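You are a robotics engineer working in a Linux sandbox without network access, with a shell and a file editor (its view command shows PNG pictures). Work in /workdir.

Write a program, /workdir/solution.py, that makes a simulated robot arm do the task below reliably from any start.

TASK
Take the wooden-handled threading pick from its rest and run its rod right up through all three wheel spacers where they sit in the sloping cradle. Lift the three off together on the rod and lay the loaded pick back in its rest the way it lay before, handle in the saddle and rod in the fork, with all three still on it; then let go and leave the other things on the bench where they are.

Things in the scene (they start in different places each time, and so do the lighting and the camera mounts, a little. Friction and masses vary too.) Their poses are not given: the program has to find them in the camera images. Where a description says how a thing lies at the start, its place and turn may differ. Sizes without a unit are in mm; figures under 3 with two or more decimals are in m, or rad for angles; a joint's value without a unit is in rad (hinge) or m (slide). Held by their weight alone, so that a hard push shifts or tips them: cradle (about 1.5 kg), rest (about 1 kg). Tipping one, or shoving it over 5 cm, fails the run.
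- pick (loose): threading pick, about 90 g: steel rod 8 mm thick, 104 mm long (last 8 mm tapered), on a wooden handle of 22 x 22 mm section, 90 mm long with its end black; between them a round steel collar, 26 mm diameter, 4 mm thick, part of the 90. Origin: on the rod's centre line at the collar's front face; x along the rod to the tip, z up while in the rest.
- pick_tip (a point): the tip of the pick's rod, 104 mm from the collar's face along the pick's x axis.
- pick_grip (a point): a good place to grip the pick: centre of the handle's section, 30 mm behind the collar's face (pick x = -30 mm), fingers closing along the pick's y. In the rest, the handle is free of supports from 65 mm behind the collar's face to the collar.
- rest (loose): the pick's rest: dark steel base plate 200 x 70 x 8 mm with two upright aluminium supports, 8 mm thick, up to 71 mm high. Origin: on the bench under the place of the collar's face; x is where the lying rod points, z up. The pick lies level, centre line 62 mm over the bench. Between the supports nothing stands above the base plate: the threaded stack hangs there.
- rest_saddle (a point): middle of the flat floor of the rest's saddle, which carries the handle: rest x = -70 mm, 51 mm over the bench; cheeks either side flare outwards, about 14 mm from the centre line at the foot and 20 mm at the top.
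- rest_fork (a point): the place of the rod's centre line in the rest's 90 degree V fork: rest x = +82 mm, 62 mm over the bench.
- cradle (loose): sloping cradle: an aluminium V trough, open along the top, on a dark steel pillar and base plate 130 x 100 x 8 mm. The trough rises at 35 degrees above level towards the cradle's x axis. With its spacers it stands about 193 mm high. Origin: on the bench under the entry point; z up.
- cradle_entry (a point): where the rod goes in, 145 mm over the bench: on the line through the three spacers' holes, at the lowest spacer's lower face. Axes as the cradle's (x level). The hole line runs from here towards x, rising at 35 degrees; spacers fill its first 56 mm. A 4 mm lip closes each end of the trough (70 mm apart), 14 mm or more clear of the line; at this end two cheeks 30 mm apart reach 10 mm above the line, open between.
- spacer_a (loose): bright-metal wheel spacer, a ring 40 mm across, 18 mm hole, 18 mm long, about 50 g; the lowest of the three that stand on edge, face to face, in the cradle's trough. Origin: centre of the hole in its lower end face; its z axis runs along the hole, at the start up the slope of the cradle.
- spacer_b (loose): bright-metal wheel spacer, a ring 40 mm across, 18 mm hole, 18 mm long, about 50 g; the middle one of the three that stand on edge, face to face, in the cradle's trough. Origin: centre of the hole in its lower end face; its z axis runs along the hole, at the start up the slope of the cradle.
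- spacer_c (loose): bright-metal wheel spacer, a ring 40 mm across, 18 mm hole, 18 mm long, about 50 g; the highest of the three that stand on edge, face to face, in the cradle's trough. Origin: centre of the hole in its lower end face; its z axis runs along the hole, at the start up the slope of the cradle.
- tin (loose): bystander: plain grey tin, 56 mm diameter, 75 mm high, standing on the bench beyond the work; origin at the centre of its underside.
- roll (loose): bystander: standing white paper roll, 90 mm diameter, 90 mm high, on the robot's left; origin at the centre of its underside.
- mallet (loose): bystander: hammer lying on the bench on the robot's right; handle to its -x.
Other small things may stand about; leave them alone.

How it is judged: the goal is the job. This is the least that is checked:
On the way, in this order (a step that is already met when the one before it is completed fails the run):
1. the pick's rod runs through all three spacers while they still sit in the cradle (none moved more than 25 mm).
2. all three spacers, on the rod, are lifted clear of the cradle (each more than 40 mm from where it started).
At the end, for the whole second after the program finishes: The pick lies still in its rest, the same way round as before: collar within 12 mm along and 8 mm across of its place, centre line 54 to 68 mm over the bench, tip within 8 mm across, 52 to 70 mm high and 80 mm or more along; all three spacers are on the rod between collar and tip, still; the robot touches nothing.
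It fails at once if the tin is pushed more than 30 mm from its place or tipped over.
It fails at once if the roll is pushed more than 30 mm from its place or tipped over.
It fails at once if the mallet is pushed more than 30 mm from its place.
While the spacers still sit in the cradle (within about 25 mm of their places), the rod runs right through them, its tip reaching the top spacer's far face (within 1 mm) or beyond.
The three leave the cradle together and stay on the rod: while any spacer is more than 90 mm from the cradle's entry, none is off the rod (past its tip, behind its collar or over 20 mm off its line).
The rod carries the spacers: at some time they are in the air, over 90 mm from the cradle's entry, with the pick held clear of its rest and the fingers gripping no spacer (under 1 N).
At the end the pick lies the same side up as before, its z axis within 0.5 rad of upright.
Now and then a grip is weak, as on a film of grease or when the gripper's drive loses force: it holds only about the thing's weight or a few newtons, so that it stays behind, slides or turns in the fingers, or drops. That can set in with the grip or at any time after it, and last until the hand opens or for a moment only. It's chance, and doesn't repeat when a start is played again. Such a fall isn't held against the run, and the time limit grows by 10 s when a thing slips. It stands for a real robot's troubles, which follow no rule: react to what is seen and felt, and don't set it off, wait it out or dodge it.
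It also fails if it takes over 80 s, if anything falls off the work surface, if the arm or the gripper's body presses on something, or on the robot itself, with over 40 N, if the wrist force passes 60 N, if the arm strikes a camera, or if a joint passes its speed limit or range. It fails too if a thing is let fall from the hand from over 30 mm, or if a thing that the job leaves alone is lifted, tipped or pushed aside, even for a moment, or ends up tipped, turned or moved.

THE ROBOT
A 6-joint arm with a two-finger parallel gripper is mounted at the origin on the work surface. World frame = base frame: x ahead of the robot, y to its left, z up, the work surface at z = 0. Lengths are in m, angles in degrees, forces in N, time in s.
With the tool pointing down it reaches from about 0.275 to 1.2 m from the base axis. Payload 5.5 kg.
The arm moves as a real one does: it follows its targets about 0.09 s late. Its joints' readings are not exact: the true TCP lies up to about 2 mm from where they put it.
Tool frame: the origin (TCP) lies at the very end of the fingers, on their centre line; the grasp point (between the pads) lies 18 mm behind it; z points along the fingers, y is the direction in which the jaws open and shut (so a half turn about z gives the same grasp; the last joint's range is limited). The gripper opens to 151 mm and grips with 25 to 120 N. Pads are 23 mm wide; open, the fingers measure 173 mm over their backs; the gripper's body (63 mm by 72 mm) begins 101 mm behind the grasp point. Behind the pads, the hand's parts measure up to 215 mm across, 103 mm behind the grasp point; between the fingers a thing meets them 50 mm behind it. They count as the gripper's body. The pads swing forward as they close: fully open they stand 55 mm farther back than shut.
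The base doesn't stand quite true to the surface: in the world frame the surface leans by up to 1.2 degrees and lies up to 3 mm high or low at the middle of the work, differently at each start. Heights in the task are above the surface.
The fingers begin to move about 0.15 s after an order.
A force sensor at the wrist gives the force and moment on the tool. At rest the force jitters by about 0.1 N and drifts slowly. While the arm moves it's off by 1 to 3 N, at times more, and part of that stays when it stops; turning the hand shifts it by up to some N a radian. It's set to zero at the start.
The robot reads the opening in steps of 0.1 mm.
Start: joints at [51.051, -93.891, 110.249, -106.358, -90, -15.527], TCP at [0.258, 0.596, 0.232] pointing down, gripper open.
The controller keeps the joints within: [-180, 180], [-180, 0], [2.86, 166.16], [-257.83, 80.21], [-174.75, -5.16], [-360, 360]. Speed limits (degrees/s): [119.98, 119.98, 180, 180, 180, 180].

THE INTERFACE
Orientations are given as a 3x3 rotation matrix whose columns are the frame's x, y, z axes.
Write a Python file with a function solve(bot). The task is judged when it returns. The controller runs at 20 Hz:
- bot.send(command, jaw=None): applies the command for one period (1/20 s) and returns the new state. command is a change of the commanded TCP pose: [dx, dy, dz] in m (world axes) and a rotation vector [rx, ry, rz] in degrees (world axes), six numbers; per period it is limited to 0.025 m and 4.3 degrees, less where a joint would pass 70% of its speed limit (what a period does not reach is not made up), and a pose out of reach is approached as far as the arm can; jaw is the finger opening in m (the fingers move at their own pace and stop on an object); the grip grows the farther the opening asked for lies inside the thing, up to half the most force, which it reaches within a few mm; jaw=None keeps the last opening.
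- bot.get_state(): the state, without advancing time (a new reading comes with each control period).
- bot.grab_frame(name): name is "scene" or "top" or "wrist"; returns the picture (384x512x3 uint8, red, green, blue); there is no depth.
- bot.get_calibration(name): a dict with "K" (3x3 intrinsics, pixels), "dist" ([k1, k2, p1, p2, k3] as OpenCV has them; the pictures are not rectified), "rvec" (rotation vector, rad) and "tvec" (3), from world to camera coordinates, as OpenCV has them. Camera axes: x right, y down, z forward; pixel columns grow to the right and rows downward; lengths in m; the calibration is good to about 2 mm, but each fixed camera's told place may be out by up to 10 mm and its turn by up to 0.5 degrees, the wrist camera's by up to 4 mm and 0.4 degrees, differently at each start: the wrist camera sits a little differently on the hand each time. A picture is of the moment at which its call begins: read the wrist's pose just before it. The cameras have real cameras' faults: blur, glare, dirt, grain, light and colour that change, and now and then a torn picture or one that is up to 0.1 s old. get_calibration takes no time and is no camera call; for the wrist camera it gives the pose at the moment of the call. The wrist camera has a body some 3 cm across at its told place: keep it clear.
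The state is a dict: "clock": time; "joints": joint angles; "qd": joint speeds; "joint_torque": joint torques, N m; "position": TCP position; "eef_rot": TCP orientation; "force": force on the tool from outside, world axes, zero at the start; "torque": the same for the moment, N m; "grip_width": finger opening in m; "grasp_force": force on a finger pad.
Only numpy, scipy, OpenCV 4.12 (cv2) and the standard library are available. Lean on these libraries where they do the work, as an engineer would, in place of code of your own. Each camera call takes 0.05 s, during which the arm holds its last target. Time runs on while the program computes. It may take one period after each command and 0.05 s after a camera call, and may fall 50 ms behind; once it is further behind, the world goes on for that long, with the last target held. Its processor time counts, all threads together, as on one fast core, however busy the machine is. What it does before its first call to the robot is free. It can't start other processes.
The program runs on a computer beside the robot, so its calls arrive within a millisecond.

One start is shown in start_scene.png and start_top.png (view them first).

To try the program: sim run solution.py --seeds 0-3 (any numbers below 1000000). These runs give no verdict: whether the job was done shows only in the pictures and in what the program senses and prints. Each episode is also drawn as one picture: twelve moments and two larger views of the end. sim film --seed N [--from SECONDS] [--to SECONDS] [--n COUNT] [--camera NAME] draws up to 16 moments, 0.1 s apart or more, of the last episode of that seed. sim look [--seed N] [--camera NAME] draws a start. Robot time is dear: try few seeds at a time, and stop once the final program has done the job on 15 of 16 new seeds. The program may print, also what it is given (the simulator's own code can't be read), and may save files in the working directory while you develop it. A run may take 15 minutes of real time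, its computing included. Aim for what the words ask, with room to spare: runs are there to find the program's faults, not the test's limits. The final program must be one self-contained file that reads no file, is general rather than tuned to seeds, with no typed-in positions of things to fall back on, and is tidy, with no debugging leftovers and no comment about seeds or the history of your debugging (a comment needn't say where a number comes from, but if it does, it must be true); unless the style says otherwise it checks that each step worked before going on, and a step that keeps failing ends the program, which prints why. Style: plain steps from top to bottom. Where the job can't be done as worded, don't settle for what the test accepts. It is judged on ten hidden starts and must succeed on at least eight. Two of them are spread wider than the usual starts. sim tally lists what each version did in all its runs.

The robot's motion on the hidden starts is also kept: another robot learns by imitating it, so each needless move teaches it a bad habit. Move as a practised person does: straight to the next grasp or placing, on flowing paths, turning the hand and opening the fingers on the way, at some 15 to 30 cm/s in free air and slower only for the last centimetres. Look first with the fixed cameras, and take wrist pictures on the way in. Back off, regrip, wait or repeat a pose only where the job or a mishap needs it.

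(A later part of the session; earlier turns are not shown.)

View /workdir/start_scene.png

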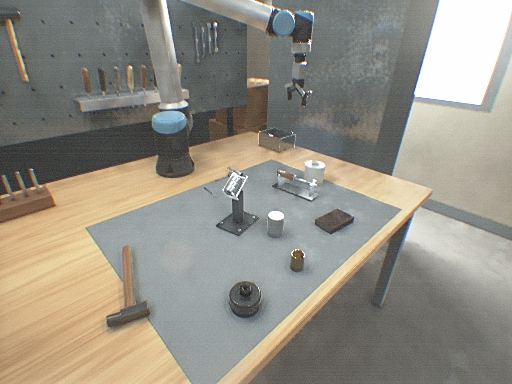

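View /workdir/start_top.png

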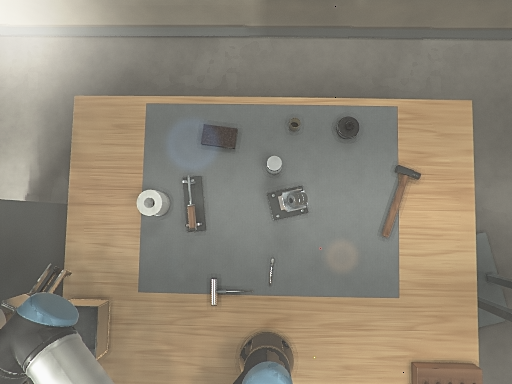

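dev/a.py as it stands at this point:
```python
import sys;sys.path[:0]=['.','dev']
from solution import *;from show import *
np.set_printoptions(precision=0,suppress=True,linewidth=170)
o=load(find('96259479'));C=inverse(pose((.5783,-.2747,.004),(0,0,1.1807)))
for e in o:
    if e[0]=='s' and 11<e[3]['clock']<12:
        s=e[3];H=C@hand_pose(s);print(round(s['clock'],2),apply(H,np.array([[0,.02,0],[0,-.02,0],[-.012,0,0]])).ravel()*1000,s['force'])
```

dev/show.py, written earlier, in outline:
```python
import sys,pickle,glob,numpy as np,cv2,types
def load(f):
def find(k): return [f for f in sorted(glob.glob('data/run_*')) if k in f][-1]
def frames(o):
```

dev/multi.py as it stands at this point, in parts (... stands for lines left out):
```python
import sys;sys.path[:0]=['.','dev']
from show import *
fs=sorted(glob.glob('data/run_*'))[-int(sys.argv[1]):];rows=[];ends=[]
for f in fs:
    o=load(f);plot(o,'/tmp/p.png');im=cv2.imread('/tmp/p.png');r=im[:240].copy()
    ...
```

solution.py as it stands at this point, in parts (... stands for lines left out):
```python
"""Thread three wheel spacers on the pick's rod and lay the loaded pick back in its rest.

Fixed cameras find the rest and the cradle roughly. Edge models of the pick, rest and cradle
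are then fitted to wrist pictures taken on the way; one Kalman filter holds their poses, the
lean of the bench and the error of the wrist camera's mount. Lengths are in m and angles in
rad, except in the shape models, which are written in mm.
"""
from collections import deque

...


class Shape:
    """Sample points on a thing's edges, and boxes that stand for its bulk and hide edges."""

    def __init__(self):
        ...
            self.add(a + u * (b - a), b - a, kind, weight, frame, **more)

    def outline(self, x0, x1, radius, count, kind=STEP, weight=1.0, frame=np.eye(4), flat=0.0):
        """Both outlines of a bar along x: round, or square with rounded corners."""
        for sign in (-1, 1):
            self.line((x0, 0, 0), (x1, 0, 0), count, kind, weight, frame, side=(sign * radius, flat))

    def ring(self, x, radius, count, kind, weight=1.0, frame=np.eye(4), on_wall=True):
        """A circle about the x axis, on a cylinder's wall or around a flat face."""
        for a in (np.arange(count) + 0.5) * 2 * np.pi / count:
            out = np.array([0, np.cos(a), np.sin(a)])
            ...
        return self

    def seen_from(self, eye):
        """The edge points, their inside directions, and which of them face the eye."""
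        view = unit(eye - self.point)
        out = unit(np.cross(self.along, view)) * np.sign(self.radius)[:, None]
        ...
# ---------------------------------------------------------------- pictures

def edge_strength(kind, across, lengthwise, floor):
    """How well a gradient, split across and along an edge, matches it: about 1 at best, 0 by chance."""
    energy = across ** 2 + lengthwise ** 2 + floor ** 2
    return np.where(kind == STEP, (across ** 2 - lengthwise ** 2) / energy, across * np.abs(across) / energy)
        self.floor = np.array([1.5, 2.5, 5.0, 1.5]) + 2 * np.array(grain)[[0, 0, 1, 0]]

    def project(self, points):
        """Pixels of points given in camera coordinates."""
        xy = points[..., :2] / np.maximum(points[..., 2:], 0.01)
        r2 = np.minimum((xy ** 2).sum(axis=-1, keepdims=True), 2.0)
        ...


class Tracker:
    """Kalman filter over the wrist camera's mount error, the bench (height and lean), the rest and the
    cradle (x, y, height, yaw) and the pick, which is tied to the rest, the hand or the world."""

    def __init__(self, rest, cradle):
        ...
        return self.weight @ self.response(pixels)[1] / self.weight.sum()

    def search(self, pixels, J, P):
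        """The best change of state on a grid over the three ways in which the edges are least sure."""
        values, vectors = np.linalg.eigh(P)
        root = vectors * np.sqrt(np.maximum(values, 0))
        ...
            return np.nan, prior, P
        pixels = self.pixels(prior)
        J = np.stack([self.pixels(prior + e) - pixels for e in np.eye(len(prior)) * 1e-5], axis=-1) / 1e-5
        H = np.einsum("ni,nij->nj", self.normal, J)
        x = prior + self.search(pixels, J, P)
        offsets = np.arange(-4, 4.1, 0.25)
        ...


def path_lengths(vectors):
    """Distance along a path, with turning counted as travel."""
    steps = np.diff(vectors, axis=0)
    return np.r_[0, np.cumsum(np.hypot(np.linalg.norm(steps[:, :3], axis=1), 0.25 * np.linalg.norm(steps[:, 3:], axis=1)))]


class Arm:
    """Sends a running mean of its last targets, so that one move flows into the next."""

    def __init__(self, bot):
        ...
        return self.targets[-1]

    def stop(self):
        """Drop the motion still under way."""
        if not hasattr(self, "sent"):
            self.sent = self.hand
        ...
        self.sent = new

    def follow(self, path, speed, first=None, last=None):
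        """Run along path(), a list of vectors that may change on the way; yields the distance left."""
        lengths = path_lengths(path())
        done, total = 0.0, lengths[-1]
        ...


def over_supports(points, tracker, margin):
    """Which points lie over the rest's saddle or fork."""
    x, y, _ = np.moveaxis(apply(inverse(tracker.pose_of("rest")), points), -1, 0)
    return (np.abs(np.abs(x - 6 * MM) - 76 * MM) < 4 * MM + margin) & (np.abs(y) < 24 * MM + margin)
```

```bash
cd /workdir; cp solution.py dev/v1.py; cat > solution.py <<'E'
"""Thread three wheel spacers on the pick's rod and lay the loaded pick back in its rest.

A fixed camera finds the rest and the cradle roughly. Edge models of the things are then fitted
to wrist pictures taken on the way; one Kalman filter holds their poses, the lean of the bench
and the error of the wrist camera's mount. The steps of the job are at the end of the file.
Lengths are in m and angles in rad, except in the shape models, which are written in mm.
"""
from collections import deque
from copy import deepcopy

import cv2
import numpy as np
from scipy.interpolate import BSpline
from scipy.spatial.transform import Rotation

cv2.setNumThreads(1)

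MM, DEG = 1e-3, np.pi / 180
PERIOD = 0.05
FAST = 0.28                     # m/s in free air
JAW_OPEN, JAW_EASED, JAW_SHUT = 60 * MM, 21 * MM, 12 * MM
TILT = 10 * DEG                 # the hand leans back on the handle so that its camera sees past the tip
ROD, FORK = 104 * MM, 82 * MM   # from the collar's face to the tip and to the rest's fork
GOOD_MATCH = 0.3                # a model that fits its thing scores up to 1, a misplaced one about 0


class Failure(Exception):
    """The job cannot go on."""


class Mishap(Exception):
    """The pick is no longer held, or lying, as it should be."""


# ---------------------------------------------------------------- poses

def pose(xyz=(0, 0, 0), rotvec=(0, 0, 0)):
    T = np.eye(4)
    T[:3, :3] = cv2.Rodrigues(np.array(rotvec, float))[0]
    T[:3, 3] = xyz
    return T


def shift(x=0.0, y=0.0, z=0.0):
    return pose((x, y, z))


def nose_up(angle, about=0.0):
    """Raise the x axis by turning about the point x = about."""
    return shift(about) @ pose(rotvec=(0, -angle, 0)) @ shift(-about)


def rise_of(T):
    return np.arctan2(T[2, 0], np.hypot(T[0, 0], T[1, 0]))


def inverse(T):
    out = np.eye(4)
    out[:3, :3] = T[:3, :3].T
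    out[:3, 3] = -T[:3, :3].T @ T[:3, 3]
    return out


def twist(T):
    return np.r_[T[:3, 3], Rotation.from_matrix(T[:3, :3]).as_rotvec()]


def apply(T, points):
    return points @ T[:3, :3].T + T[:3, 3]


def unit(v):
    return v / (np.linalg.norm(v, axis=-1, keepdims=True) + 1e-12)


def hand_pose(state):
    """The hand frame: the tool frame turned over, with x to the camera's side and z up the fingers."""
    T = np.eye(4)
    T[:3, :3], T[:3, 3] = state["eef_rot"] * (1, -1, -1), state["position"]
    return T


IN_REST = shift(z=62 * MM)                          # the lying pick in the rest's frame
ON_BENCH = shift(z=13 * MM) @ nose_up(-5 * DEG)     # a fallen pick, on its collar and its tip
HOLE_LINE = shift(z=145 * MM) @ nose_up(35 * DEG)   # the entry in the cradle's frame, x up the holes
GRIP = shift(-30 * MM)                              # the place to grip in the pick's frame
UNGRIP = inverse(GRIP)
PICK_ENDS = np.array([(-90 * MM, 0, 0), (ROD, 0, 0)])


# ---------------------------------------------------------------- shape models

# What an edge looks like: a step of either sign, a step up in brightness or in wood colour
# towards its inside, or a thin dark line.
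STEP, BRIGHT, WOOD, SEAM = range(4)


class Shape:
    """Sample points on a thing's edges, and boxes that stand for its bulk and hide edges."""

    def __init__(self):
        self.rows, self.boxes = [], []

    def add(self, point, along, kind, weight, frame, inside=(0, 0, 0), facing=(0, 0, 0), side=(0, 0)):
        R = frame[:3, :3]
        self.rows.append(np.r_[apply(frame, np.array(point) * MM), R @ unit(np.array(along, float)),
                               R @ inside, R @ facing, np.array(side) * MM, kind, weight])

    def line(self, a, b, count, kind=STEP, weight=1.0, frame=np.eye(4), **more):
        a, b = np.array(a, float), np.array(b, float)
        for u in (np.arange(count) + 0.5) / count:
            self.add(a + u * (b - a), b - a, kind, weight, frame, **more)

    def outline(self, x0, x1, radius, count, kind=STEP, weight=1.0, frame=np.eye(4), flat=0.0):
        """Both outlines of a bar along x: round, or square with rounded corners."""
        for sign in (-1, 1):
            self.line((x0, 0, 0), (x1, 0, 0), count, kind, weight, frame, side=(sign * radius, flat))

    def ring(self, x, radius, count, kind, weight=1.0, frame=np.eye(4), on_wall=True):
        """A circle about the x axis, on a cylinder's wall or around a flat face."""
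        for a in (np.arange(count) + 0.5) * 2 * np.pi / count:
            out = np.array([0, np.cos(a), np.sin(a)])
            self.add((x, 0, 0) + radius * out, (0, -out[2], out[1]), kind, weight, frame,
                     inside=-out, facing=out * on_wall)

    def box(self, low, high, frame=np.eye(4)):
        self.boxes.append((inverse(frame), np.array(low) * MM, np.array(high) * MM))

    def plate(self, x0, x1, half_width, weight):
        corners = np.array([(x0, -half_width, 8), (x1, -half_width, 8), (x1, half_width, 8), (x0, half_width, 8)])
        for a, b in zip(corners, np.roll(corners, -1, axis=0)):
            count = int(np.linalg.norm(b - a) / 14)
            self.line(a, b, count, weight=weight)
            self.line(a - (0, 0, 8), b - (0, 0, 8), count // 2, weight=weight,
                      facing=unit(np.cross(b - a, (0, 0, 1))))

    def spacers(self, frame, bulk):
        self.outline(1, 53, 20, 9, frame=frame)
        for x in (18, 36):
            self.ring(x, 19.5, 24, SEAM, frame=frame)
        for x in (0, 54):
            self.ring(x, 19.5, 20, STEP, 0.5, frame)
        for turn in (0, 30, 60):
            self.box((1, -bulk, -bulk), (53, bulk, bulk), frame @ pose(rotvec=(turn * DEG, 0, 0)))

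    def done(self):
        rows = np.array(self.rows).reshape(-1, 16)
        self.point, self.along, self.inside, self.facing = np.split(rows[:, :12], 4, axis=1)
        self.radius, self.flat, self.weight = rows[:, 12], rows[:, 13], rows[:, 15]
        self.kind = rows[:, 14].astype(int)
        return self

    def seen_from(self, eye):
        """The edge points, their inside directions, and which of them face the eye."""
        view = unit(eye - self.point)
        out = unit(np.cross(self.along, view)) * np.sign(self.radius)[:, None]
        points = self.point + out * np.abs(self.radius)[:, None] + np.sign(out) * (0, 1, 1) * self.flat[:, None]
        faces = ~self.facing.any(axis=1) | ((self.facing * view).sum(axis=1) > 0.3)
        return points, np.where(self.radius[:, None] != 0, -out, self.inside), faces

    def hides(self, points, eye):
        hidden = np.zeros(len(points), bool)
        for to_box, low, high in self.boxes:
            start = apply(to_box, eye)
            ray = apply(to_box, points) - start + 1e-9
            a, b = (low - start) / ray, (high - start) / ray
            enter, leave = np.minimum(a, b).max(axis=1), np.maximum(a, b).min(axis=1)
            hidden |= (enter < leave) & (enter < 1) & (leave > 0)
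        return hidden


def pick_shape():
    s = Shape()
    s.outline(-79, -7, 2, 10, WOOD, 1.2, flat=9)
    s.line((-5, -7, 11), (-5, 7, 11), 4, WOOD, 1.5, inside=(-1, 0, 0))
    s.line((-82, -7, 11), (-82, 7, 11), 4, WOOD, 2.0, inside=(1, 0, 0))
    s.ring(0, 13, 16, STEP)
    s.outline(6, 95, 3.3, 14, weight=0.7)       # shading makes the rod look a little thinner than it is
    for y in (-1, 1):
        s.line((96, 4 * y, 0), (104, 1.5 * y, 0), 2)
    s.line((104, -1, 0), (104, 1, 0), 2, weight=1.5)
    s.box((-90, -9.5, -9.5), (-1, 9.5, 9.5))
    s.box((0, -2, -2), (96, 2, 2))
    return s.done()


def stack_shape():
    s = Shape()
    s.spacers(np.eye(4), 13)
    return s.done()


def rest_shape():
    s = Shape()
    s.plate(-94, 106, 35, 0.7)
    for y in (-1, 1):
        for x in (78, 86):
            s.line((x, 8 * y, 64), (x, 16 * y, 71), 2)
        for x in (-74, -66):
            s.line((x, 16 * y, 58), (x, 22 * y, 68), 2, weight=0.5)
    s.box((78, -14, 8), (86, 14, 54))
    s.box((-74, -18, 8), (-66, 18, 51))
    return s.done()


def cradle_shape():
    s = Shape()
    s.plate(-20, 110, 50, 0.8)
    for y in (-1, 1):
        for x in (0, 90):       # bolt heads
            s.ring(0, 4.7, 8, BRIGHT, 1.3, shift(x * MM, 38 * y * MM, 11 * MM) @ nose_up(90 * DEG), on_wall=False)
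        s.line((32, 13 * y, 12), (32, 13 * y, 110), 7)
        s.line((-4, 31 * y, -2), (74, 31 * y, -2), 9, frame=HOLE_LINE)
        s.line((74, 29 * y, 0), (74, 16 * y, -13), 3, frame=HOLE_LINE)
        s.box((-3, -20 * y, -23), (73, 17 * y, -21), HOLE_LINE @ pose(rotvec=(45 * y * DEG, 0, 0)))
    s.spacers(HOLE_LINE, 13)
    s.box((33, -12, 8), (57, 12, 125))
    s.box((-4, -22, -40), (74, 22, -24), HOLE_LINE)
    return s.done()


def hand_shape(opening):
    s = Shape()
    half = opening / MM / 2
    for y in (-1, 1):
        s.box((-13, half * y, -2), (13, (half + 16) * y, 40))
        s.box((-18, (half / 2 + 7) * y, 35), (22, (half + 36) * y, 110))
    s.box((-33, -42, 125), (25, 42, 250))
    return s.done()


def finger_shape():
    """The edges of the fingertips and their links at JAW_OPEN."""
    s = Shape()
    for y in (-1, 1):
        s.line((11, 40.3 * y, 11), (11, 40.8 * y, 36), 5, weight=2)
        s.line((11, 33 * y, 5.8), (11, 39 * y, 5.8), 2)
        s.line((15, 23 * y, 88), (15, 8.8 * y, 123.8), 6)
        s.line((21, 42.3 * y, 82.6), (21, 18.1 * y, 139.5), 6, weight=0.5)
    return s.done()


SHAPES = {"pick": pick_shape(), "stack": stack_shape(), "rest": rest_shape(), "cradle": cradle_shape(),
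          "fingers": finger_shape()}


# ---------------------------------------------------------------- pictures

def edge_strength(kind, across, lengthwise, floor):
    """How well a gradient, split across and along an edge, matches it: about 1 at best, 0 by chance."""
    energy = across ** 2 + lengthwise ** 2 + floor ** 2
    return np.where(kind == STEP, across ** 2 - lengthwise ** 2, across * np.abs(across)) / energy


def sample(image, pixels):
    return cv2.remap(image, pixels.astype(np.float32), None, cv2.INTER_LINEAR, borderMode=cv2.BORDER_REPLICATE)


class Picture:
    """A picture as brightness and wood colour, with its camera; for the wrist camera also with the
    arm's state and the camera's speed in its own frame."""

    def __init__(self, rgb, calibration, state=None, motion=None):
        self.K, self.dist = calibration["K"], calibration["dist"]
        self.view = pose(calibration["tvec"], calibration["rvec"])
        self.state, self.motion = state, motion
        rgb = rgb.astype(np.float32)
        self.grey = cv2.GaussianBlur(cv2.cvtColor(rgb, cv2.COLOR_RGB2GRAY), (0, 0), 0.7)
        self.wood = cv2.GaussianBlur(rgb[..., 0] - rgb[..., 2], (0, 0), 1.0)
        grey, wood = (np.median(np.abs(np.diff(image[::4], axis=1))) for image in (self.grey, self.wood))
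        self.floor = np.float32([1.5 + 2 * grey, 2.5 + 2 * grey, 5 + 2 * wood, 1.5 + 2 * grey])

    def project(self, points):
        """Pixels of points given in camera coordinates."""
        xy = points[..., :2] / np.maximum(points[..., 2:], 0.01)
        r2 = np.minimum((xy ** 2).sum(axis=-1, keepdims=True), 2.0)
        k1, k2, _, _, k3 = self.dist
        return xy * (1 + r2 * (k1 + r2 * (k2 + r2 * k3))) * self.K.diagonal()[:2] + self.K[:2, 2]

    def covers(self, points):
        pixels = self.project(points)
        inside = (pixels > 5) & (pixels < np.array(self.grey.shape[::-1]) - 6)
        return inside.all(axis=1) & (np.hypot(points[:, 0], points[:, 1]) < 1.15 * points[:, 2])


def search_bench(picture, pieces, yaws):
    """Try a thing at every place within reach and at the given turns; returns the best (match, x, y, yaw).

    pieces lists (shape's name, its pose in the thing's frame). The picture is mapped onto level planes
    at the heights of the edges, so that trying a place is only a shift.
    """
    cell, margin, turns = 3 * MM, 45, 16
    xs, ys = np.arange(0.12, 1.02, cell), np.arange(-0.66, 0.66, cell)
    grid = np.stack(np.meshgrid(xs, ys, [0.0], indexing="ij"), axis=-1)[:, :, 0]
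    pixels, slopes, maps = {}, {}, {}

    def strength_map(level, kind, turn):
        if level not in pixels:
            pixels[level] = picture.project(apply(picture.view, grid + (0, 0, level)))
        if (level, kind) not in slopes:
            plane = sample(picture.wood if kind == WOOD else picture.grey, pixels[level])
            slopes[level, kind] = cv2.Sobel(plane, -1, 0, 1) / 8, cv2.Sobel(plane, -1, 1, 0) / 8
        if (level, kind, turn) not in maps:
            gx, gy = slopes[level, kind]
            c, s = np.float32([np.cos(2 * np.pi * turn / turns), np.sin(2 * np.pi * turn / turns)])
            strength = edge_strength(kind, c * gx + s * gy, c * gy - s * gx, picture.floor[kind])
            maps[level, kind, turn] = (100 * strength).astype(np.int16)
        return maps[level, kind, turn]

    edges = []
    for name, frame in pieces:
        shape, R = SHAPES[name], frame[:3, :3]
        eye = apply(inverse(frame), np.array([0, 0, 100.0]))
        points, inside, use = shape.seen_from(eye)
        normal = np.cross(shape.along @ R.T, (0, 0, 1))
        normal[(normal * (inside @ R.T)).sum(axis=1) < 0] *= -1
        use &= ~shape.hides(points, eye) & (shape.kind != SEAM) & (np.linalg.norm(normal, axis=1) > 0.5)
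        edges += zip(apply(frame, points)[use].tolist(), np.arctan2(normal[use, 1], normal[use, 0]), shape.kind[use])

    found = []
    height, width = len(xs) - 2 * margin, len(ys) - 2 * margin
    for yaw in yaws:
        total = np.zeros((height, width), np.int16)
        c, s = np.cos(yaw), np.sin(yaw)
        for (x, y, z), direction, kind in edges:
            i, j = margin + round((c * x - s * y) / cell), margin + round((s * x + c * y) / cell)
            turn = round((direction + yaw) * turns / (2 * np.pi)) % (turns // 2 if kind == STEP else turns)
            total += strength_map(round(z / 0.02 - 0.5) * 0.02 + 0.01, kind, turn)[i:i + height, j:j + width]
        _, best, _, (j, i) = cv2.minMaxLoc(total)
        found.append((best / 100 / len(edges), xs[margin + i], ys[margin + j], yaw))
    return max(found)


class Fit:
    """The visible edges of a group of things in one wrist picture, and their fit to it."""

    def __init__(self, tracker, picture, names, x):
        self.picture = picture
        self.frame = lambda name, x: tracker.to_camera(name, picture, x)
        bulks = {name: SHAPES[name] for name in ("pick", "rest", "cradle") + ("stack",) * tracker.loaded}
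        bulks["hand"] = hand_shape(picture.state["grip_width"])
        from_camera = {name: inverse(self.frame(name, x)) for name in bulks}
        self.points, columns = {}, []
        for name in names:
            shape, T = SHAPES[name], self.frame(name, x)
            points, inside, use = shape.seen_from(inverse(T)[:3, 3])
            seen = apply(T, points)
            use &= picture.covers(seen)
            if name != "fingers":
                for other, back in from_camera.items():
                    use &= ~bulks[other].hides(apply(back, seen), back[:3, 3])
            pixels = picture.project(seen)
            along = picture.project(apply(T, points + shape.along * MM)) - pixels
            inward = picture.project(apply(T, points + inside * MM)) - pixels
            normal = unit(along[:, ::-1] * (1, -1))
            normal[(normal * inward).sum(axis=1) < 0] *= -1
            self.points[name] = points[use]
            columns.append((normal[use], shape.kind[use], shape.weight[use]))
        self.normal, self.kind, self.weight = (np.concatenate(c) for c in zip(*columns))

    def pixels(self, x):
        return self.picture.project(np.concatenate([apply(self.frame(n, x), p) for n, p in self.points.items()]))

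    def read(self, pixels):
        """Brightness, or wood colour for the handle's edges, at pixels[edge, trial]."""
        values = sample(self.picture.grey, pixels)
        wood = self.kind == WOOD
        if wood.any():
            values[wood] = sample(self.picture.wood, pixels[wood])
        return values

    def response(self, pixels):
        """The contrast across each edge, and its match strength, at pixels[edge, trial]."""
        pixels, normal = pixels.astype(np.float32), self.normal[:, None].astype(np.float32)
        along = normal[..., ::-1] * np.float32([1, -1])
        ahead, behind = self.read(pixels + normal), self.read(pixels - normal)
        across = (ahead - behind) / 2
        seam = self.kind == SEAM
        if seam.any():
            middle = sample(self.picture.grey, pixels[seam])
            across[seam] = np.maximum(np.minimum(ahead[seam], behind[seam]) - middle, 0)
        lengthwise = (self.read(pixels + along) - self.read(pixels - along)) / 2
        kind = self.kind[:, None]
        strength = edge_strength(kind, across, lengthwise, self.picture.floor[kind])
        return np.where(kind == STEP, np.abs(across), across), strength

    def match(self, pixels):
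        return self.weight @ self.response(pixels)[1] / self.weight.sum()

    def search(self, pixels, J, P):
        """The best change of state on a grid over the three ways in which the edges are least sure."""
        values, vectors = np.linalg.eigh(P)
        root = vectors * np.sqrt(np.maximum(values, 0))
        _, size, ways = np.linalg.svd((J @ root).reshape(-1, len(P)), full_matrices=False)
        size, ways = size[:3] / np.sqrt(len(pixels)), root @ ways[:3].T
        step = max(1.0, (np.prod(6 * size + 1) / 2500) ** (1 / 3))
        axes = [np.arange(-n, n + 1) * step / s for s, n in zip(size, np.round(3 * size / step))]
        grid = np.stack(np.meshgrid(*axes), axis=-1).reshape(-1, 3)
        grid = grid[(grid ** 2).sum(axis=1) < 11]
        moved = pixels[:, None] + (J @ ways @ grid.T).transpose(0, 2, 1)
        return ways @ grid[np.argmax(self.match(moved) - 0.004 * (grid ** 2).sum(axis=1))]

    def solve(self, prior, P):
        """Returns the match (0 if too little is in view) and the updated state and covariance."""
        if len(self.kind) < 20:
            return 0.0, prior, P
        pixels = self.pixels(prior)
        J = np.stack([self.pixels(prior + e) - pixels for e in np.eye(len(prior)) * 1e-5], axis=-1) / 1e-5
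        H = np.einsum("ni,nij->nj", self.normal, J)
        x = prior + self.search(pixels, J, P)
        offsets = np.arange(-4, 4.1, 0.25)
        for reach in (2.5, 1.8, 1.2, 0.9):      # pixels within which an edge is trusted
            contrast, strength = self.response(self.pixels(x)[:, None] + offsets[:, None] * self.normal[:, None])
            peak = np.zeros(contrast.shape, bool)
            peak[:, 1:-1] = (contrast[:, 1:-1] >= contrast[:, :-2]) & (contrast[:, 1:-1] > contrast[:, 2:])
            merit = peak * np.maximum(strength, 0) / (1 + (offsets / reach) ** 2) ** 2
            best = np.argmax(merit * np.sqrt(np.maximum(contrast, 0)), axis=1)
            weighted = H.T * self.weight * merit[np.arange(len(best)), best] / 1.1 ** 2
            new_P = np.linalg.solve(np.eye(len(P)) + P @ weighted @ H, P)
            x = prior + new_P @ weighted @ (offsets[best] + H @ (x - prior))
        return self.match(self.pixels(x)[:, None])[0], x, (new_P + new_P.T) / 2


# ---------------------------------------------------------------- tracking

CAMERA, BENCH, REST, CRADLE = slice(0, 6), slice(6, 9), slice(9, 13), slice(13, 17)
PICK, STACK, SHOT = slice(17, 23), slice(23, 24), slice(24, 30)

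# How far the pick's pose may be off (x, y, z, roll, pitch, yaw).
SEATED = [1 * MM, 0.5 * MM, 0.3 * MM, 0.3 * DEG, 0.2 * DEG, 0.3 * DEG]
SQUEEZED = [0.5 * MM, 0.3 * MM, 0.5 * MM, 0.3 * DEG, 0.2 * DEG, 0.25 * DEG]
SLIPPED = [4 * MM, 0.3 * MM, 2.5 * MM, 0.3 * DEG, 4 * DEG, 0.3 * DEG]
LET_GO = [5 * MM, 2 * MM, 1 * MM, 1 * DEG, 0.5 * DEG, 1 * DEG]
FALLEN = [7 * MM, 7 * MM, 3 * MM, 1 * DEG, 2 * DEG, 3 * DEG]
PLACED = [9 * MM, 9 * MM, 1 * MM, 3 * DEG]      # rest and cradle from a fixed camera (x, y, z, yaw)


class Tracker:
    """Kalman filter over the wrist camera's mount error, the bench (height and lean), the rest and the
    cradle, the pick (tied to the rest, the bench or the hand) and the stack's place along the rod."""

    def __init__(self, rest, cradle):
        self.x, self.P = np.zeros(SHOT.start), np.zeros((SHOT.start, SHOT.start))
        self.x[REST], self.x[CRADLE] = np.insert(rest, 2, 0), np.insert(cradle, 2, 0)
        self.middle = np.add(rest[:2], cradle[:2]) / 2
        self.doubt(CAMERA, np.repeat([3 * MM, 0.4 * DEG], 3))
        self.doubt(BENCH, [3 * MM, 0.7 * DEG, 0.7 * DEG])
        self.doubt(REST, PLACED)
        self.doubt(CRADLE, PLACED)
        self.tie_pick("rest", IN_REST, SEATED)
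        self.loaded, self.last_place = False, None

    def doubt(self, part, sigma):
        self.P[part, part] += np.diag(np.square(sigma))

    def reset(self, part, value, sigma):
        self.x[part], self.P[part, :], self.P[:, part] = value, 0, 0
        self.doubt(part, sigma)

    def tie_pick(self, parent, base, sigma):
        self.parent, self.base = parent, base
        self.reset(PICK, 0, sigma)

    def grasp(self, hand):
        """Tie the pick to the hand. The pads centre and square it; its other errors carry over."""
        def in_hand(x):
            return inverse(hand) @ self.pose_of("pick", hand, x) @ GRIP

        now = in_hand(self.x)
        F = np.eye(len(self.x))
        F[PICK] = np.transpose([twist(inverse(now) @ in_hand(self.x + e)) for e in F * 1e-5]) / 1e-5
        F[PICK][1::2] = 0
        self.x[PICK], self.P = 0, F @ self.P @ F.T
        self.doubt(PICK, SQUEEZED)
        self.parent, self.base = "hand", shift(now[0, 3], 0, now[2, 3]) @ nose_up(rise_of(now)) @ UNGRIP

    def pose_of(self, name, hand=np.eye(4), x=None):
        """A thing's pose in the world; for a held pick, in the hand unless the hand's pose is given."""
        x = self.x if x is None else x
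        if name in ("hand", "fingers"):
            return hand
        if name == "stack":
            return self.pose_of("pick", hand, x) @ shift(x[STACK][0], 0, -5 * MM)
        if name == "pick":
            return self.pose_of(self.parent, hand, x) @ self.base @ GRIP @ pose(x[PICK][:3], x[PICK][3:]) @ UNGRIP
        px, py, pz, yaw = {"rest": x[REST], "cradle": x[CRADLE], "bench": np.zeros(4)}[name]
        height, lean_x, lean_y = x[BENCH]
        z = pz + height + lean_x * (px - self.middle[0]) + lean_y * (py - self.middle[1])
        return pose((px, py, z), (lean_y, -lean_x, 0)) @ pose(rotvec=(0, 0, yaw))

    def hand_for(self, pick):
        """The hand pose that puts the held pick at the given pose."""
        return pick @ inverse(self.pose_of("pick"))

    def to_camera(self, name, picture, x):
        rides = name in ("hand", "fingers") or (name in ("pick", "stack") and self.parent == "hand")
        error = x[CAMERA] if rides else x[CAMERA] + x[SHOT]
        return pose(error[:3], error[3:]) @ picture.view @ self.pose_of(name, hand_pose(picture.state), x)

    def look(self, picture, *groups):
        """Fit each group of things ("rest pick") to a wrist picture; returns the first group's match."""
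        place = picture.state["position"]
        if self.last_place is not None:         # the arm's reading error changes as it travels
            drift = 0.003 * np.linalg.norm(place - self.last_place)
            self.doubt(REST, [drift, drift, drift, 2 * drift])
            self.doubt(CRADLE, [drift, drift, drift, 2 * drift])
        self.last_place = place
        # SHOT is this picture's own pose error, mostly its unknown age times the camera's speed.
        x, P = np.r_[self.x, 0.006 * picture.motion], np.pad(self.P, (0, 6))
        P[SHOT, SHOT] = (np.diag(np.repeat([0.4 * MM, 0.06 * DEG], 3) ** 2)
                         + np.outer(picture.motion, picture.motion) * 0.035 ** 2)
        matches = []
        for group in groups:
            match, new_x, new_P = Fit(self, picture, group.split(), x).solve(x, P)
            if match > GOOD_MATCH:
                x, P = new_x, new_P
            matches.append(match)
        self.x, self.P = x[:SHOT.start], P[:SHOT.start, :SHOT.start]
        return matches[0]

    def try_pick(self, picture, parent, base, sigma):
        """Fit the pick from a guess, leaving the filter as it is; returns the match and the fitted pose."""
        trial = deepcopy(self)
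        trial.tie_pick(parent, base, sigma)
        match = trial.look(picture, "pick")
        return match, inverse(trial.pose_of(parent)) @ trial.pose_of("pick")

    def stack_match(self, picture):
        """How well three spacers, somewhere along the rod, match a picture."""
        self.reset(STACK, 8 * MM, [6 * MM])
        return self.look(picture, "stack")


# ---------------------------------------------------------------- motion

def as_vector(T):
    """x, y, z, yaw, pitch (nose down), roll; the yaw wraps round far from the turns that the job needs."""
    yaw, pitch, roll = Rotation.from_matrix(T[:3, :3]).as_euler("ZYX")
    return np.r_[T[:3, 3], (yaw + 135 * DEG) % (2 * np.pi) - 135 * DEG, pitch, roll]


def as_poses(vectors):
    T = np.zeros(vectors.shape[:-1] + (4, 4))
    T[..., :3, :3] = Rotation.from_euler("ZYX", vectors[..., 3:]).as_matrix()
    T[..., :3, 3], T[..., 3, 3] = vectors[..., :3], 1
    return T


def path_lengths(vectors):
    """Distance along a path, with turning counted as travel."""
    steps = np.diff(vectors, axis=0) * (1, 1, 1, 0.25, 0.25, 0.25)
    return np.r_[0, np.cumsum(np.linalg.norm(steps, axis=1) + 1e-9)]


class Arm:
    """Sends a running mean of its last targets, so that one move flows into the next."""

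    def __init__(self, bot):
        self.bot, self.jaw, self.watch_grip = bot, JAW_OPEN, False
        self.state = self.earlier = bot.get_state()
        self.forces = deque([self.state["force"]], 6)
        self.sent = self.hand
        self.halt()

    @property
    def hand(self):
        return hand_pose(self.state)

    @property
    def target(self):
        return as_poses(self.targets[-1])

    @property
    def grips_firmly(self):
        return self.state["grasp_force"] > 25

    @property
    def is_empty(self):
        return self.state["grip_width"] < 16 * MM

    def force(self, periods=2):
        return np.mean(list(self.forces)[-periods:], axis=0)

    def halt(self):
        """Drop the motion still under way."""
        self.targets = deque([as_vector(self.hand)] * 5, 5)

    def step(self, target=None):
        self.targets.append(self.targets[-1] if target is None else target)
        new = as_poses(np.mean(self.targets, axis=0))
        turn = Rotation.from_matrix(new[:3, :3] @ self.sent[:3, :3].T).as_rotvec(degrees=True)
        self.earlier, self.state = self.state, self.bot.send(np.r_[new[:3, 3] - self.sent[:3, 3], turn], self.jaw)
        self.sent = new
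        self.forces.append(self.state["force"])
        if np.abs([self.state["qd"], self.earlier["qd"]]).max() < 0.5 and np.ptp(self.targets, axis=0).max() == 0:
            if np.abs(twist(inverse(self.hand) @ new)).max() > 4 * MM:
                self.sent = self.hand       # the controller cut a step short: send the rest again
        if self.watch_grip and not self.grips_firmly:
            self.watch_grip = False
            raise Mishap("the grip lost its force")

    def wait(self, periods):
        for _ in range(periods):
            self.step()

    def follow(self, path, speed, first=None, last=None):
        """Run along path(), a list of vectors that may change on the way; yields the distance left."""
        lengths = path_lengths(path())
        done, total = 0.0, lengths[-1]
        while done < total:
            pace = min(speed, (first or speed) + 3 * done, (last or speed) + 2.5 * (total - done))
            done = min(done + pace * PERIOD, total)
            self.step(np.array([np.interp(done, lengths, column) for column in path().T]))
            yield total - done

    def through(self, poses, speed, **ends):
        path = np.array([self.targets[-1]] + [as_vector(T) for T in poses])
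        return self.follow(lambda: path, speed, **ends)

    def move(self, poses, speed, **ends):
        for _ in self.through(poses, speed, **ends):
            pass

    def press(self, poses, direction, limit, speed, **ends):
        """Move, but stop when the force against `direction` has grown by `limit`; True if it got there."""
        unloaded = self.force(6)
        for _ in self.through(poses, speed, **ends):
            if (unloaded - self.force()) @ direction > limit:
                self.halt()
                return False
        return True

    def open(self):
        self.watch_grip, self.jaw = False, JAW_OPEN
        for _ in range(20):
            if self.state["grip_width"] > 36 * MM:
                return
            self.step()
        raise Failure("the fingers do not open")

    def picture(self):
        state, calibration = self.bot.get_state(), self.bot.get_calibration("wrist")
        view = pose(calibration["tvec"], calibration["rvec"])
        moved = twist(view @ hand_pose(state) @ inverse(hand_pose(self.earlier)) @ inverse(view))
        motion = moved / max(state["clock"] - self.earlier["clock"], PERIOD)
        picture = Picture(self.bot.grab_frame("wrist"), calibration, state, motion)
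        self.state = self.bot.get_state()
        return picture


def passing(move, *marks):
    """Run a move, and yield as the distance left falls below each mark."""
    before = np.inf
    for left in move:
        if any(left <= mark < before for mark in marks):
            yield left
        before = left


ARC = BSpline([0, 0, 0, 0.5, 1, 1, 1], np.eye(4), 2)(np.linspace(0, 1, 41))
UP = np.array([0, 0, 1.0, 0, 0, 0])
FINGER_POINTS = np.array([(x, y, z) for x in (-12, 12) for y, z in ((-42, 0), (42, 0), (-62, 65), (62, 65))]) * MM
PICK_POINTS = np.array([(x, y, -12) for x in (-90, -60, -30) for y in (-11, 11)]
                       + [(x, 0, -5) for x in (0, 35, 70, 104)]) * MM
STACK_POINTS = np.array([(x, y, z) for x in (0, 35, 70) for y, z in ((-20, -15), (0, -25), (20, -15))]) * MM


def over_supports(points, tracker, margin):
    """Which points lie over the rest's saddle or fork."""
    x, y, _ = np.moveaxis(apply(inverse(tracker.pose_of("rest")), points), -1, 0)
    return (np.abs(np.abs(x - 6 * MM) - 76 * MM) < 4 * MM + margin) & (np.abs(y) < 24 * MM + margin)


def plan_arc(arm, tracker, goal, leave=0.0, arrive=0.0):
    """The shortest rise-and-fall arc to goal() on which the fingers and their load clear the bench's things.

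    leave and arrive are added to the two upper control points. The arc follows goal() as it changes.
    """
    def arc(end, rise, fall):
        return ARC @ np.array([start, start + UP * rise + leave, end + UP * fall + arrive, end])

    body = FINGER_POINTS
    if tracker.parent == "hand":
        load = np.vstack([PICK_POINTS, STACK_POINTS]) if tracker.loaded else PICK_POINTS
        body = np.vstack([FINGER_POINTS * (1, 0.6, 1), apply(tracker.pose_of("pick"), load)])
    start, end = arm.targets[-1], as_vector(goal())
    heights = [(rise, fall) for rise in np.arange(0, 0.24, 0.035) for fall in np.arange(0.04, 0.28, 0.035)]
    paths = np.array([arc(end, *h) for h in heights])
    T = as_poses(paths.reshape(-1, 6))
    points = body @ T[:, :3, :3].transpose(0, 2, 1) + T[:, None, :3, 3]
    away = np.minimum(*(np.linalg.norm(T[:, None, :2, 3] - v[:2], axis=-1) for v in (start, end)))
    x, y, _ = np.moveaxis(apply(inverse(tracker.pose_of("cradle")), points), -1, 0)
    over_trough = (x > -0.02) & (x < 0.085) & (np.abs(y) < 0.055)
    floor = np.max([over_trough * np.clip(0.185 + 0.7 * x, 0, 0.215),
                    0.085 * (over_supports(points, tracker, 0.015) & (away > 0.01)),
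                    np.broadcast_to(0.105 * (away > 0.07), x.shape)], axis=0)       # above the tin and the roll
    dips = np.maximum(floor - points[..., 2], 0).max(axis=1).reshape(len(heights), -1).sum(axis=1)
    best = heights[np.argmin(10 * dips + [path_lengths(p)[-1] for p in paths])]
    return lambda: arc(as_vector(goal()), *best)


DEPTHS = np.arange(-12, 93, 4) * MM     # of the tip beyond the entry; the collar stops short of the cheeks
HANDLE_UNDERSIDE = np.array([(x, y, -11) for x in range(-90, 1, 6) for y in (-11, 0, 11)]
                            + [(x, y, -20) for x in (-40, -28, -15) for y in (-23, -12, 12, 23)]) * MM


def threading_pose(tracker, depth, shallow):
    """The pick with its tip `depth` up the hole line, lying `shallow` less steep than that line."""
    sink = min(0.5 * max(depth - 8 * MM, 0) * np.tan(shallow), 1.5 * MM)
    return tracker.pose_of("cradle") @ HOLE_LINE @ shift(depth - ROD, 0, -sink) @ nose_up(-shallow, about=ROD)


def plan_threading(tracker):
    """How shallow the rod lies at each depth. Lined up from the start, the handle would sweep the bench,
    so it goes in flatter and steepens; flatter still where the rest stands under the handle."""
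    shallow = np.interp(DEPTHS, [0, 50 * MM], [12 * DEG, 0])
    bench = tracker.pose_of("rest")[2, 3]
    for i in reversed(range(len(DEPTHS))):
        if i + 1 < len(DEPTHS):
            shallow[i] = max(shallow[i], shallow[i + 1])
        while shallow[i] < 25 * DEG:
            points = apply(threading_pose(tracker, DEPTHS[i], shallow[i]), HANDLE_UNDERSIDE)
            if not (over_supports(points, tracker, 8 * MM) & (points[:, 2] < bench + 76 * MM)).any():
                break
            shallow[i] += 1 * DEG
    return shallow


# ---------------------------------------------------------------- checks

def fixed_picture(bot, name):
    return Picture(np.mean([bot.grab_frame(name) for _ in range(3)], axis=0), bot.get_calibration(name))


def confirm(arm, tracker, group, match):
    """Go on only once a wrist picture has shown the group; if the last did not, stop and search wider."""
    for _ in range(3):
        if match > GOOD_MATCH:
            return
        tracker.doubt(CRADLE if group == "cradle" else REST, np.multiply(PLACED, 0.6))
        arm.wait(5)
        match = tracker.look(arm.picture(), group)
    if match <= GOOD_MATCH:
        raise Failure(f"the wrist camera does not show the {group.split()[0]} where it should be")


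def pick_moved(tracker, picture):
    """Whether a picture fails to show the pick as it was taken."""
    held = tracker.pose_of("pick")
    match, seen = tracker.try_pick(picture, "hand", held, SLIPPED)
    return match < GOOD_MATCH or np.linalg.norm(apply(seen, PICK_ENDS) - apply(held, PICK_ENDS), axis=1).max() > 4 * MM


def check_hold(arm, tracker):
    """Take a picture and check that the pick has not moved in the fingers; a second picture must agree that it has."""
    for _ in range(2):
        picture = arm.picture()
        if not pick_moved(tracker, picture):
            return picture
    raise Mishap("the pick moved in the fingers")


# ---------------------------------------------------------------- the steps

def survey(arm):
    """Find the rest and the cradle with the fixed cameras while the fingers narrow."""
    arm.step()
    top = fixed_picture(arm.bot, "top")
    found = []
    for name, pieces, heading in (("rest", [("rest", np.eye(4)), ("pick", IN_REST)], 0),
                                  ("cradle", [("cradle", np.eye(4))], 90)):
        best = search_bench(top, pieces, np.arange(heading - 76, heading + 77, 4) * DEG)
        if best[0] < GOOD_MATCH:
            for camera in ("top", "scene"):
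                best = max(best, search_bench(fixed_picture(arm.bot, camera), pieces, np.arange(-180, 180, 4) * DEG))
        if best[0] < 0.7 * GOOD_MATCH:
            raise Failure(f"the fixed cameras do not show the {name}")
        found.append(best[1:])
    return Tracker(*found)


def take_pick(arm, tracker):
    """Come down over the handle, grip it and raise it a little."""
    group, reach = ("rest pick", 18 * MM) if tracker.parent == "rest" else ("pick", 9 * MM)

    def grasp():
        return tracker.pose_of("pick") @ GRIP @ nose_up(TILT) @ shift(z=-reach)

    def above():
        return shift(z=40 * MM) @ grasp()

    if np.linalg.norm(arm.target[:2, 3] - grasp()[:2, 3]) > 15 * MM:
        for left in passing(arm.follow(plan_arc(arm, tracker, above), FAST, first=0.1, last=0.12), 0.1):
            tracker.look(arm.picture(), "fingers", group)
    if arm.target[2, 3] > grasp()[2, 3] + 20 * MM:
        confirm(arm, tracker, group, tracker.look(arm.picture(), group, "cradle"))
        arm.move([shift(z=10 * MM) @ grasp()], 0.11, last=0.07)
        tracker.look(arm.picture(), group, "fingers")
    if not arm.press([grasp()], (0, 0, -1), 8, 0.05):
        raise Mishap("the fingers met something on the way down")
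    arm.wait(2)
    arm.jaw = JAW_SHUT
    arm.wait(3)
    tracker.look(arm.picture(), group, "cradle")
    for _ in range(12):
        if not arm.grips_firmly:
            arm.step()
    if not arm.grips_firmly:
        raise Mishap("the grip is weak")
    tracker.grasp(arm.hand)
    taken = arm.target
    try:
        arm.watch_grip = True
        arm.move([shift(z=35 * MM) @ taken], 0.15, first=0.05)
        tracker.look(check_hold(arm, tracker), "pick")
    except Mishap:
        arm.watch_grip = False
        arm.halt()
        if not arm.is_empty:
            arm.press([taken], (0, 0, -1), 8, 0.06)
            arm.wait(5)
            arm.open()
        tracker.parent = "bench"
        raise


def carry_to_cradle(arm, tracker):
    """Swing over and turn, ending with the tip just short of the entry."""
    shallow = plan_threading(tracker)[0]

    def before():
        return shift(z=12 * MM) @ tracker.hand_for(threading_pose(tracker, -30 * MM, shallow))

    behind = np.r_[-0.03 * tracker.pose_of("cradle")[:3, 0], 0, 0, 0]
    path = plan_arc(arm, tracker, before, arrive=behind)
    for _ in passing(arm.follow(path, FAST, first=0.15, last=0.08), 0.08, 0.0):
        tracker.look(check_hold(arm, tracker), "cradle", "pick")
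    arm.move([tracker.hand_for(threading_pose(tracker, DEPTHS[0], shallow))], 0.06)
    arm.wait(1)


def thread_and_lift(arm, tracker):
    """Run the rod up through the spacers and lift them square out of the trough."""
    for height in (0, 4 * MM, -4 * MM):     # the rod's height is what the camera tells least well
        confirm(arm, tracker, "cradle", tracker.look(check_hold(arm, tracker), "cradle", "pick"))
        along, _, up = (tracker.pose_of("cradle") @ HOLE_LINE)[:3, :3].T
        way = [shift(*height * up) @ tracker.hand_for(threading_pose(tracker, depth, shallow))
               for depth, shallow in zip(DEPTHS, plan_threading(tracker))]
        try:
            if arm.press(way, along, 3.5, 0.08, first=0.03, last=0.04):
                arm.wait(2)
                arm.move([shift(*(40 * up + 4 * along) * MM) @ way[-1]], 0.12, first=0.04)
                picture = check_hold(arm, tracker)
                tracker.loaded = True
                tracker.stack_match(picture)
                return
        except Mishap:
            withdraw(arm, way)
            raise
        print("The rod met resistance; backing off.")
        withdraw(arm, way)
        tracker.doubt(CRADLE, [3 * MM, 3 * MM, 1 * MM, 1 * DEG])
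    raise Failure("the rod does not go through the spacers")


def withdraw(arm, way):
    """Go back to the nearest point of the threading path and out along it."""
    arm.watch_grip = False
    arm.halt()
    nearest = np.argmin([np.linalg.norm(T[:3, 3] - arm.hand[:3, 3]) for T in way])
    arm.move(way[nearest::-1], 0.06)
    arm.wait(6)
    arm.watch_grip = arm.grips_firmly


def lay_in_rest(arm, tracker, slipped=False):
    """Carry the pick to the rest, tip raised, and lower it level until the rest bears it.

    A pick that has turned further in the fingers than the hand can lean goes in tip first and is
    turned level on the fork.
    """
    held = tracker.pose_of("pick")
    room = np.linalg.norm(tracker.pose_of("rest")[:2, 3]) - 0.32       # for the wrist, in front of the arm's base
    lean = max(np.arcsin(np.clip(room / 0.4, 0, 0.5)), TILT + 5 * DEG)
    droop = max(-rise_of(held) - lean, 0)
    raised = 4 * DEG if droop == 0 else 0

    def laid(turn=0.0):
        hand = tracker.hand_for(tracker.pose_of("rest") @ IN_REST @ nose_up(-turn, about=FORK))
        pivot = tracker.pose_of("pick") @ GRIP
        return hand @ pivot @ nose_up(turn - droop) @ inverse(pivot)

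    def above():
        return shift(z=28 * MM) @ laid(droop) @ nose_up(raised)

    behind = np.r_[-0.03 * tracker.pose_of("cradle")[:3, 0], 0, 10 * DEG, 0]
    path = plan_arc(arm, tracker, above, leave=0.0 if slipped else behind, arrive=(0, 0, 0, 0, -1.5 * raised, 0))
    for _ in passing(arm.follow(path, FAST, first=0.12, last=0.07), 0.0):
        picture = arm.picture() if slipped else check_hold(arm, tracker)
        tracker.stack_match(picture) if tracker.loaded else None
        tracker.look(picture, "rest")
    arm.watch_grip = False
    if droop > 0:
        arm.move([laid(droop)], 0.06)
        arm.jaw = JAW_EASED if arm.grips_firmly else JAW_SHUT
        arm.move([laid(turn) for turn in np.linspace(droop, 0, 8)], 0.08)
    else:
        arm.press([shift(z=6 * MM) @ laid(), laid()], (0, 0, -1), 6, 0.07, last=0.02)
    arm.wait(4)
    arm.open()
    tracker.tie_pick("rest", IN_REST, LET_GO)
    arm.move([shift(z=80 * MM) @ arm.target], 0.2, first=0.08, last=0.08)
    arm.wait(5)


def solve(bot):
    arm = Arm(bot)
    tracker = survey(arm)
    take_pick(arm, tracker)
    carry_to_cradle(arm, tracker)
    thread_and_lift(arm, tracker)
    lay_in_rest(arm, tracker)
E
cat > dev/replay.py <<'E'
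import sys;sys.path[:0]=['.','dev']
from show import *;from solution import *
import time
np.set_printoptions(precision=1,suppress=True,linewidth=170)
def shots(o):
    out=[];prev=last=None;top=[]
    for e in o:
        if e[0]=='s':prev,last=last,e[3]
        if e[0]=='f' and e[1]=='top':top.append(e)
        if e[0]=='f' and e[1]=='wrist':
            v=pose(e[3]['tvec'],e[3]['rvec']);prev=prev or last
            out.append(Picture(e[4],e[3],e[2],twist(v@hand_pose(e[2])@inverse(hand_pose(prev))@inverse(v))/max(e[2]['clock']-prev['clock'],.05)))
    return top[:3],out
def start(top):
    p=Picture(np.mean([e[4] for e in top],axis=0),top[0][3]);sec=np.arange(-76,77,4)*DEG
    return Tracker(search_bench(p,[("rest",np.eye(4)),("pick",IN_REST)],sec)[1:],search_bench(p,[("cradle",np.eye(4))],sec+90*DEG)[1:])
if __name__=='__main__':
  for f in sorted(glob.glob('data/run_*'))[:6]:
    top,sh=shots(load(f));t=start(top);print(f)
    for p in sh[:4]:t.look(p,'fingers','rest pick','cradle')
    t.grasp(hand_pose(sh[3].state))
    for k,p in enumerate(sh[4:14],4):
        t0=time.process_time();t.loaded=k>=9
        u=deepcopy(t);u.loaded=True;sm=u.stack_match(p)
        if t.loaded:t.stack_match(p)
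        t0=time.process_time()
        h=t.pose_of('pick');m,s=t.try_pick(p,'hand',h,SLIPPED);t1=time.process_time()
        t.look(p,'cradle' if k<9 else 'rest','pick');t2=time.process_time()
        print(k,'match %.2f'%m,((apply(s,PICK_ENDS)-apply(h,PICK_ENDS))*1000).ravel(),'stack %.2f at %.1f'%(sm,u.x[STACK][0]*1000),'ms',round(1000*(t1-t0)),round(1000*(t2-t1)))
    t.tie_pick('rest',IN_REST,LET_GO);print('end',t.look(sh[-1],'rest pick'),t.x[PICK]*1000,t.stack_match(sh[-1]))
E
OMP_NUM_THREADS=1 python3 dev/replay.py
```

```text
data/run_1799217361951316172.pkl
4 match 0.77 [-0.7 -0.   1.4 -2.4  0.2 -6.8] stack 0.05 at 8.0 ms 19 24
5 match 0.81 [-0.2 -0.2 -0.9  0.   1.7  0.3] stack 0.01 at 8.0 ms 15 26
6 match 0.70 [-0.  -0.4  0.8 -0.5  1.5 -1.5] stack 0.03 at 8.0 ms 14 25
7 match 0.89 [-0.1 -0.1  0.6 -0.5  0.9 -1.8] stack 0.08 at 8.0 ms 14 26
8 match 0.87 [-0.1 -0.1  0.4 -0.4  0.7 -1.4] stack 0.04 at 8.0 ms 15 24
9 match 0.62 [ 0.  -0.1  1.2 -0.5 -0.1 -1.7] stack 0.72 at 16.9 ms 14 19
10 match 0.71 [-0.1 -0.2  0.9 -0.4  0.4 -0.9] stack 0.61 at 9.6 ms 17 17
11 match 0.58 [-0.   0.  -0.7  0.1 -0.1 -0.2] stack 0.41 at 0.3 ms 16 33
12 match 0.72 [ 0.2  0.  -0.7  0.3  0.1 -0.3] stack 0.44 at 0.2 ms 15 42
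13 match 0.74 [-0.2  0.1  0.2 -0.8 -0.2 -2.9] stack 0.61 at 0.1 ms 20 43
end 0.7068263838670729 [  1.   -0.1  -0.6  -1.5  -0.6 -12.2] 0.6805506785471074
data/run_1799217362196259479.pkl
4 match 0.60 [-0.5 -0.1 -1.6 -0.1  0.9  0.7] stack 0.06 at 8.0 ms 18 16
5 match 0.64 [ 0.2 -0.1 -1.7  0.8  0.8  2. ] stack 0.22 at 8.0 ms 22 51
6 match 0.70 [-0.4 -0.  -0.3 -0.6  1.  -1.7] stack -0.01 at 8.0 ms 20 40
7 match 0.79 [ 0.1 -0.1 -1.7  0.8  0.8  2.2] stack -0.01 at 8.0 ms 19 34
8 match 0.80 [ 0.1 -0.  -2.6  1.1  0.7  3.5] stack 0.08 at 8.0 ms 21 33
9 match 0.76 [ 0.2 -0.1 -2.2  1.1  0.6  3.7] stack 0.16 at 8.0 ms 19 28
10 match 0.70 [ 0.1 -0.1 -2.5  1.1  0.8  3.5] stack 0.41 at 7.9 ms 18 29
11 match 0.45 [ 0.1 -0.3  0.   0.3  0.3  1. ] stack 0.36 at -0.1 ms 18 41
12 match 0.56 [ 0.  -0.1 -1.2  0.6  0.3  2.1] stack 0.57 at 0.1 ms 18 30
13 match 0.67 [-0.  -0.  -2.4  0.9  0.2  3.8] stack 0.59 at -0.0 ms 19 28
end 0.6959784454634362 [ 1.4 -0.2 -0.   3.4 -2.2 -4.7] 0.5768597573359412
data/run_1799217566945045322.pkl
4 match 0.87 [ 0.4 -0.2 -2.5  1.3  1.2  3.1] stack 0.04 at 8.0 ms 16 29
5 match 0.76 [ 0.1 -0.2 -1.6  0.6  1.3  1.7] stack 0.07 at 8.0 ms 18 26
6 match 0.73 [ -0.9   0.1   5.   -5.6   0.2 -16. ] stack 0.07 at 8.0 ms 19 25
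7 match 0.79 [-0.1 -0.1 -1.5  0.4  1.1  2. ] stack 0.09 at 8.0 ms 16 29
8 match 0.81 [ 0.1 -0.1 -1.7  0.8  1.1  2.9] stack 0.07 at 8.0 ms 19 31
9 match 0.56 [ 0.2 -0.1 -2.   1.2  0.6  4.3] stack 0.16 at 8.0 ms 15 14
10 match 0.65 [ 0.3 -0.1 -1.5  1.2  0.7  4. ] stack 0.42 at 9.0 ms 15 14
11 match 0.67 [ 0.6 -0.1 -0.4  1.   0.1  1.9] stack 0.49 at 0.2 ms 18 15
12 match 0.68 [ 0.4 -0.1 -1.4  1.   0.4  2.1] stack 0.64 at -0.1 ms 17 27
13 match 0.80 [ -0.5   0.    4.4  -4.9  -0.2 -15.2] stack 0.76 at -0.2 ms 17 27
end 0.6479357291099092 [  0.8   1.3  -0.3  -9.7  -1.5 -23.7] 0.666763236746192
data/run_1799217626183694726.pkl
4 match 0.84 [-0.   0.2 -2.4  0.8 -0.2  3.1] stack 0.06 at 8.0 ms 15 32
5 match 0.80 [-0.1 -0.  -2.7  0.8  1.1  2.9] stack -0.02 at 8.0 ms 17 35
6 match 0.84 [ 0.2 -0.1 -2.8  1.2  1.   3.6] stack -0.02 at 8.0 ms 17 27
7 match 0.82 [ 0.3  0.1 -1.4  0.8 -0.6  1.7] stack 0.14 at 8.0 ms 14 31
8 match 0.76 [-0.   0.1 -1.7  0.6 -0.1  2.4] stack 0.13 at 8.0 ms 22 28
9 match 0.55 [ 0.1  0.1 -1.5  0.6 -0.2  1.7] stack 0.35 at 16.1 ms 29 18
10 match 0.57 [ 0.2  0.1 -1.4  0.7 -0.2  1.4] stack 0.37 at 10.0 ms 17 14
11 match 0.69 [ 0.   0.2 -0.9  0.3 -1.   0.9] stack 0.50 at 0.2 ms 17 25
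12 match 0.74 [-0.2  0.2 -1.7  0.3 -0.6  1.6] stack 0.55 at -0.1 ms 17 27
13 match 0.79 [-0.1  0.2 -1.9  0.6 -0.5  2. ] stack 0.59 at -0.1 ms 16 26
end 0.7282455516522662 [  0.2  -0.1  -0.2 -10.   -3.1 -10.1] 0.5161020693596742
data/run_1799217678368626706.pkl
4 match 0.82 [ -0.9   0.1   3.6  -4.6   0.7 -13.1] stack 0.00 at 8.0 ms 17 28
5 match 0.75 [-0.1  0.1 -0.8  0.2 -1.   0.9] stack 0.03 at 8.0 ms 20 30
6 match 0.73 [-0.   0.2 -0.3  0.1 -1.5  0.3] stack -0.01 at 8.0 ms 17 30
7 match 0.84 [-0.1  0.  -0.4  0.1 -0.2  0.7] stack -0.02 at 8.0 ms 15 29
8 match 0.83 [-0.2  0.  -0.9  0.3 -0.2  2.3] stack 0.02 at 8.0 ms 15 26
9 match 0.71 [ 0.2  0.  -0.5  0.5 -0.2  1.6] stack 0.63 at 16.3 ms 16 24
10 match 0.68 [ 0.1  0.  -0.4  0.4 -0.2  1.1] stack 0.56 at 9.7 ms 14 27
11 match 0.68 [-0.3  0.2 -0.8  0.  -0.9  1. ] stack 0.74 at -0.1 ms 24 23
12 match 0.64 [ -0.7   0.1   3.9  -4.3  -0.  -12.8] stack 0.70 at -0.3 ms 16 27
13 match 0.65 [-0.1  0.1 -1.5  0.5 -0.2  2.2] stack 0.80 at -0.3 ms 17 31
end 0.6936921960408583 [-0.   0.4 -0.7 -8.9 -1.3 -4.8] 0.7477888954985563
data/run_1799217746783052126.pkl
4 match 0.92 [-0.3  0.  -1.7 -0.1  0.5 -0.2] stack 0.01 at 8.0 ms 15 11
5 match 0.81 [-0.1 -0.1 -1.7  0.4  0.9  1.2] stack 0.05 at 8.0 ms 13 21
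6 match 0.83 [-0.4 -0.  -0.7 -0.5  0.7 -1. ] stack 0.09 at 8.0 ms 14 24
7 match 0.86 [-0.3  0.1 -0.6 -0.3 -0.2 -0.3] stack 0.03 at 8.0 ms 14 25
8 match 0.86 [-0.2  0.1 -0.7 -0.1 -0.9  0.2] stack 0.03 at 8.0 ms 15 24
9 match 0.62 [ 0.1  0.1 -1.2  0.4 -0.3  0.7] stack 0.43 at 17.0 ms 16 15
10 match 0.57 [-0.1  0.1 -0.8  0.  -0.2 -0.3] stack 0.39 at 10.2 ms 14 13
11 match 0.71 [ -0.2  -0.    3.6  -3.4  -0.1 -11.3] stack 0.45 at -0.1 ms 15 24
12 match 0.84 [ -0.4   0.1   4.3  -4.7  -0.2 -14.7] stack 0.58 at -0.3 ms 17 26
13 match 0.82 [ -0.8   0.    3.4  -4.1   0.2 -11.8] stack 0.65 at -0.3 ms 20 29
end 0.738492289456312 [ 0.7  0.7 -0.2 -7.7 -1.8 -0.6] 0.5868984699431483
```

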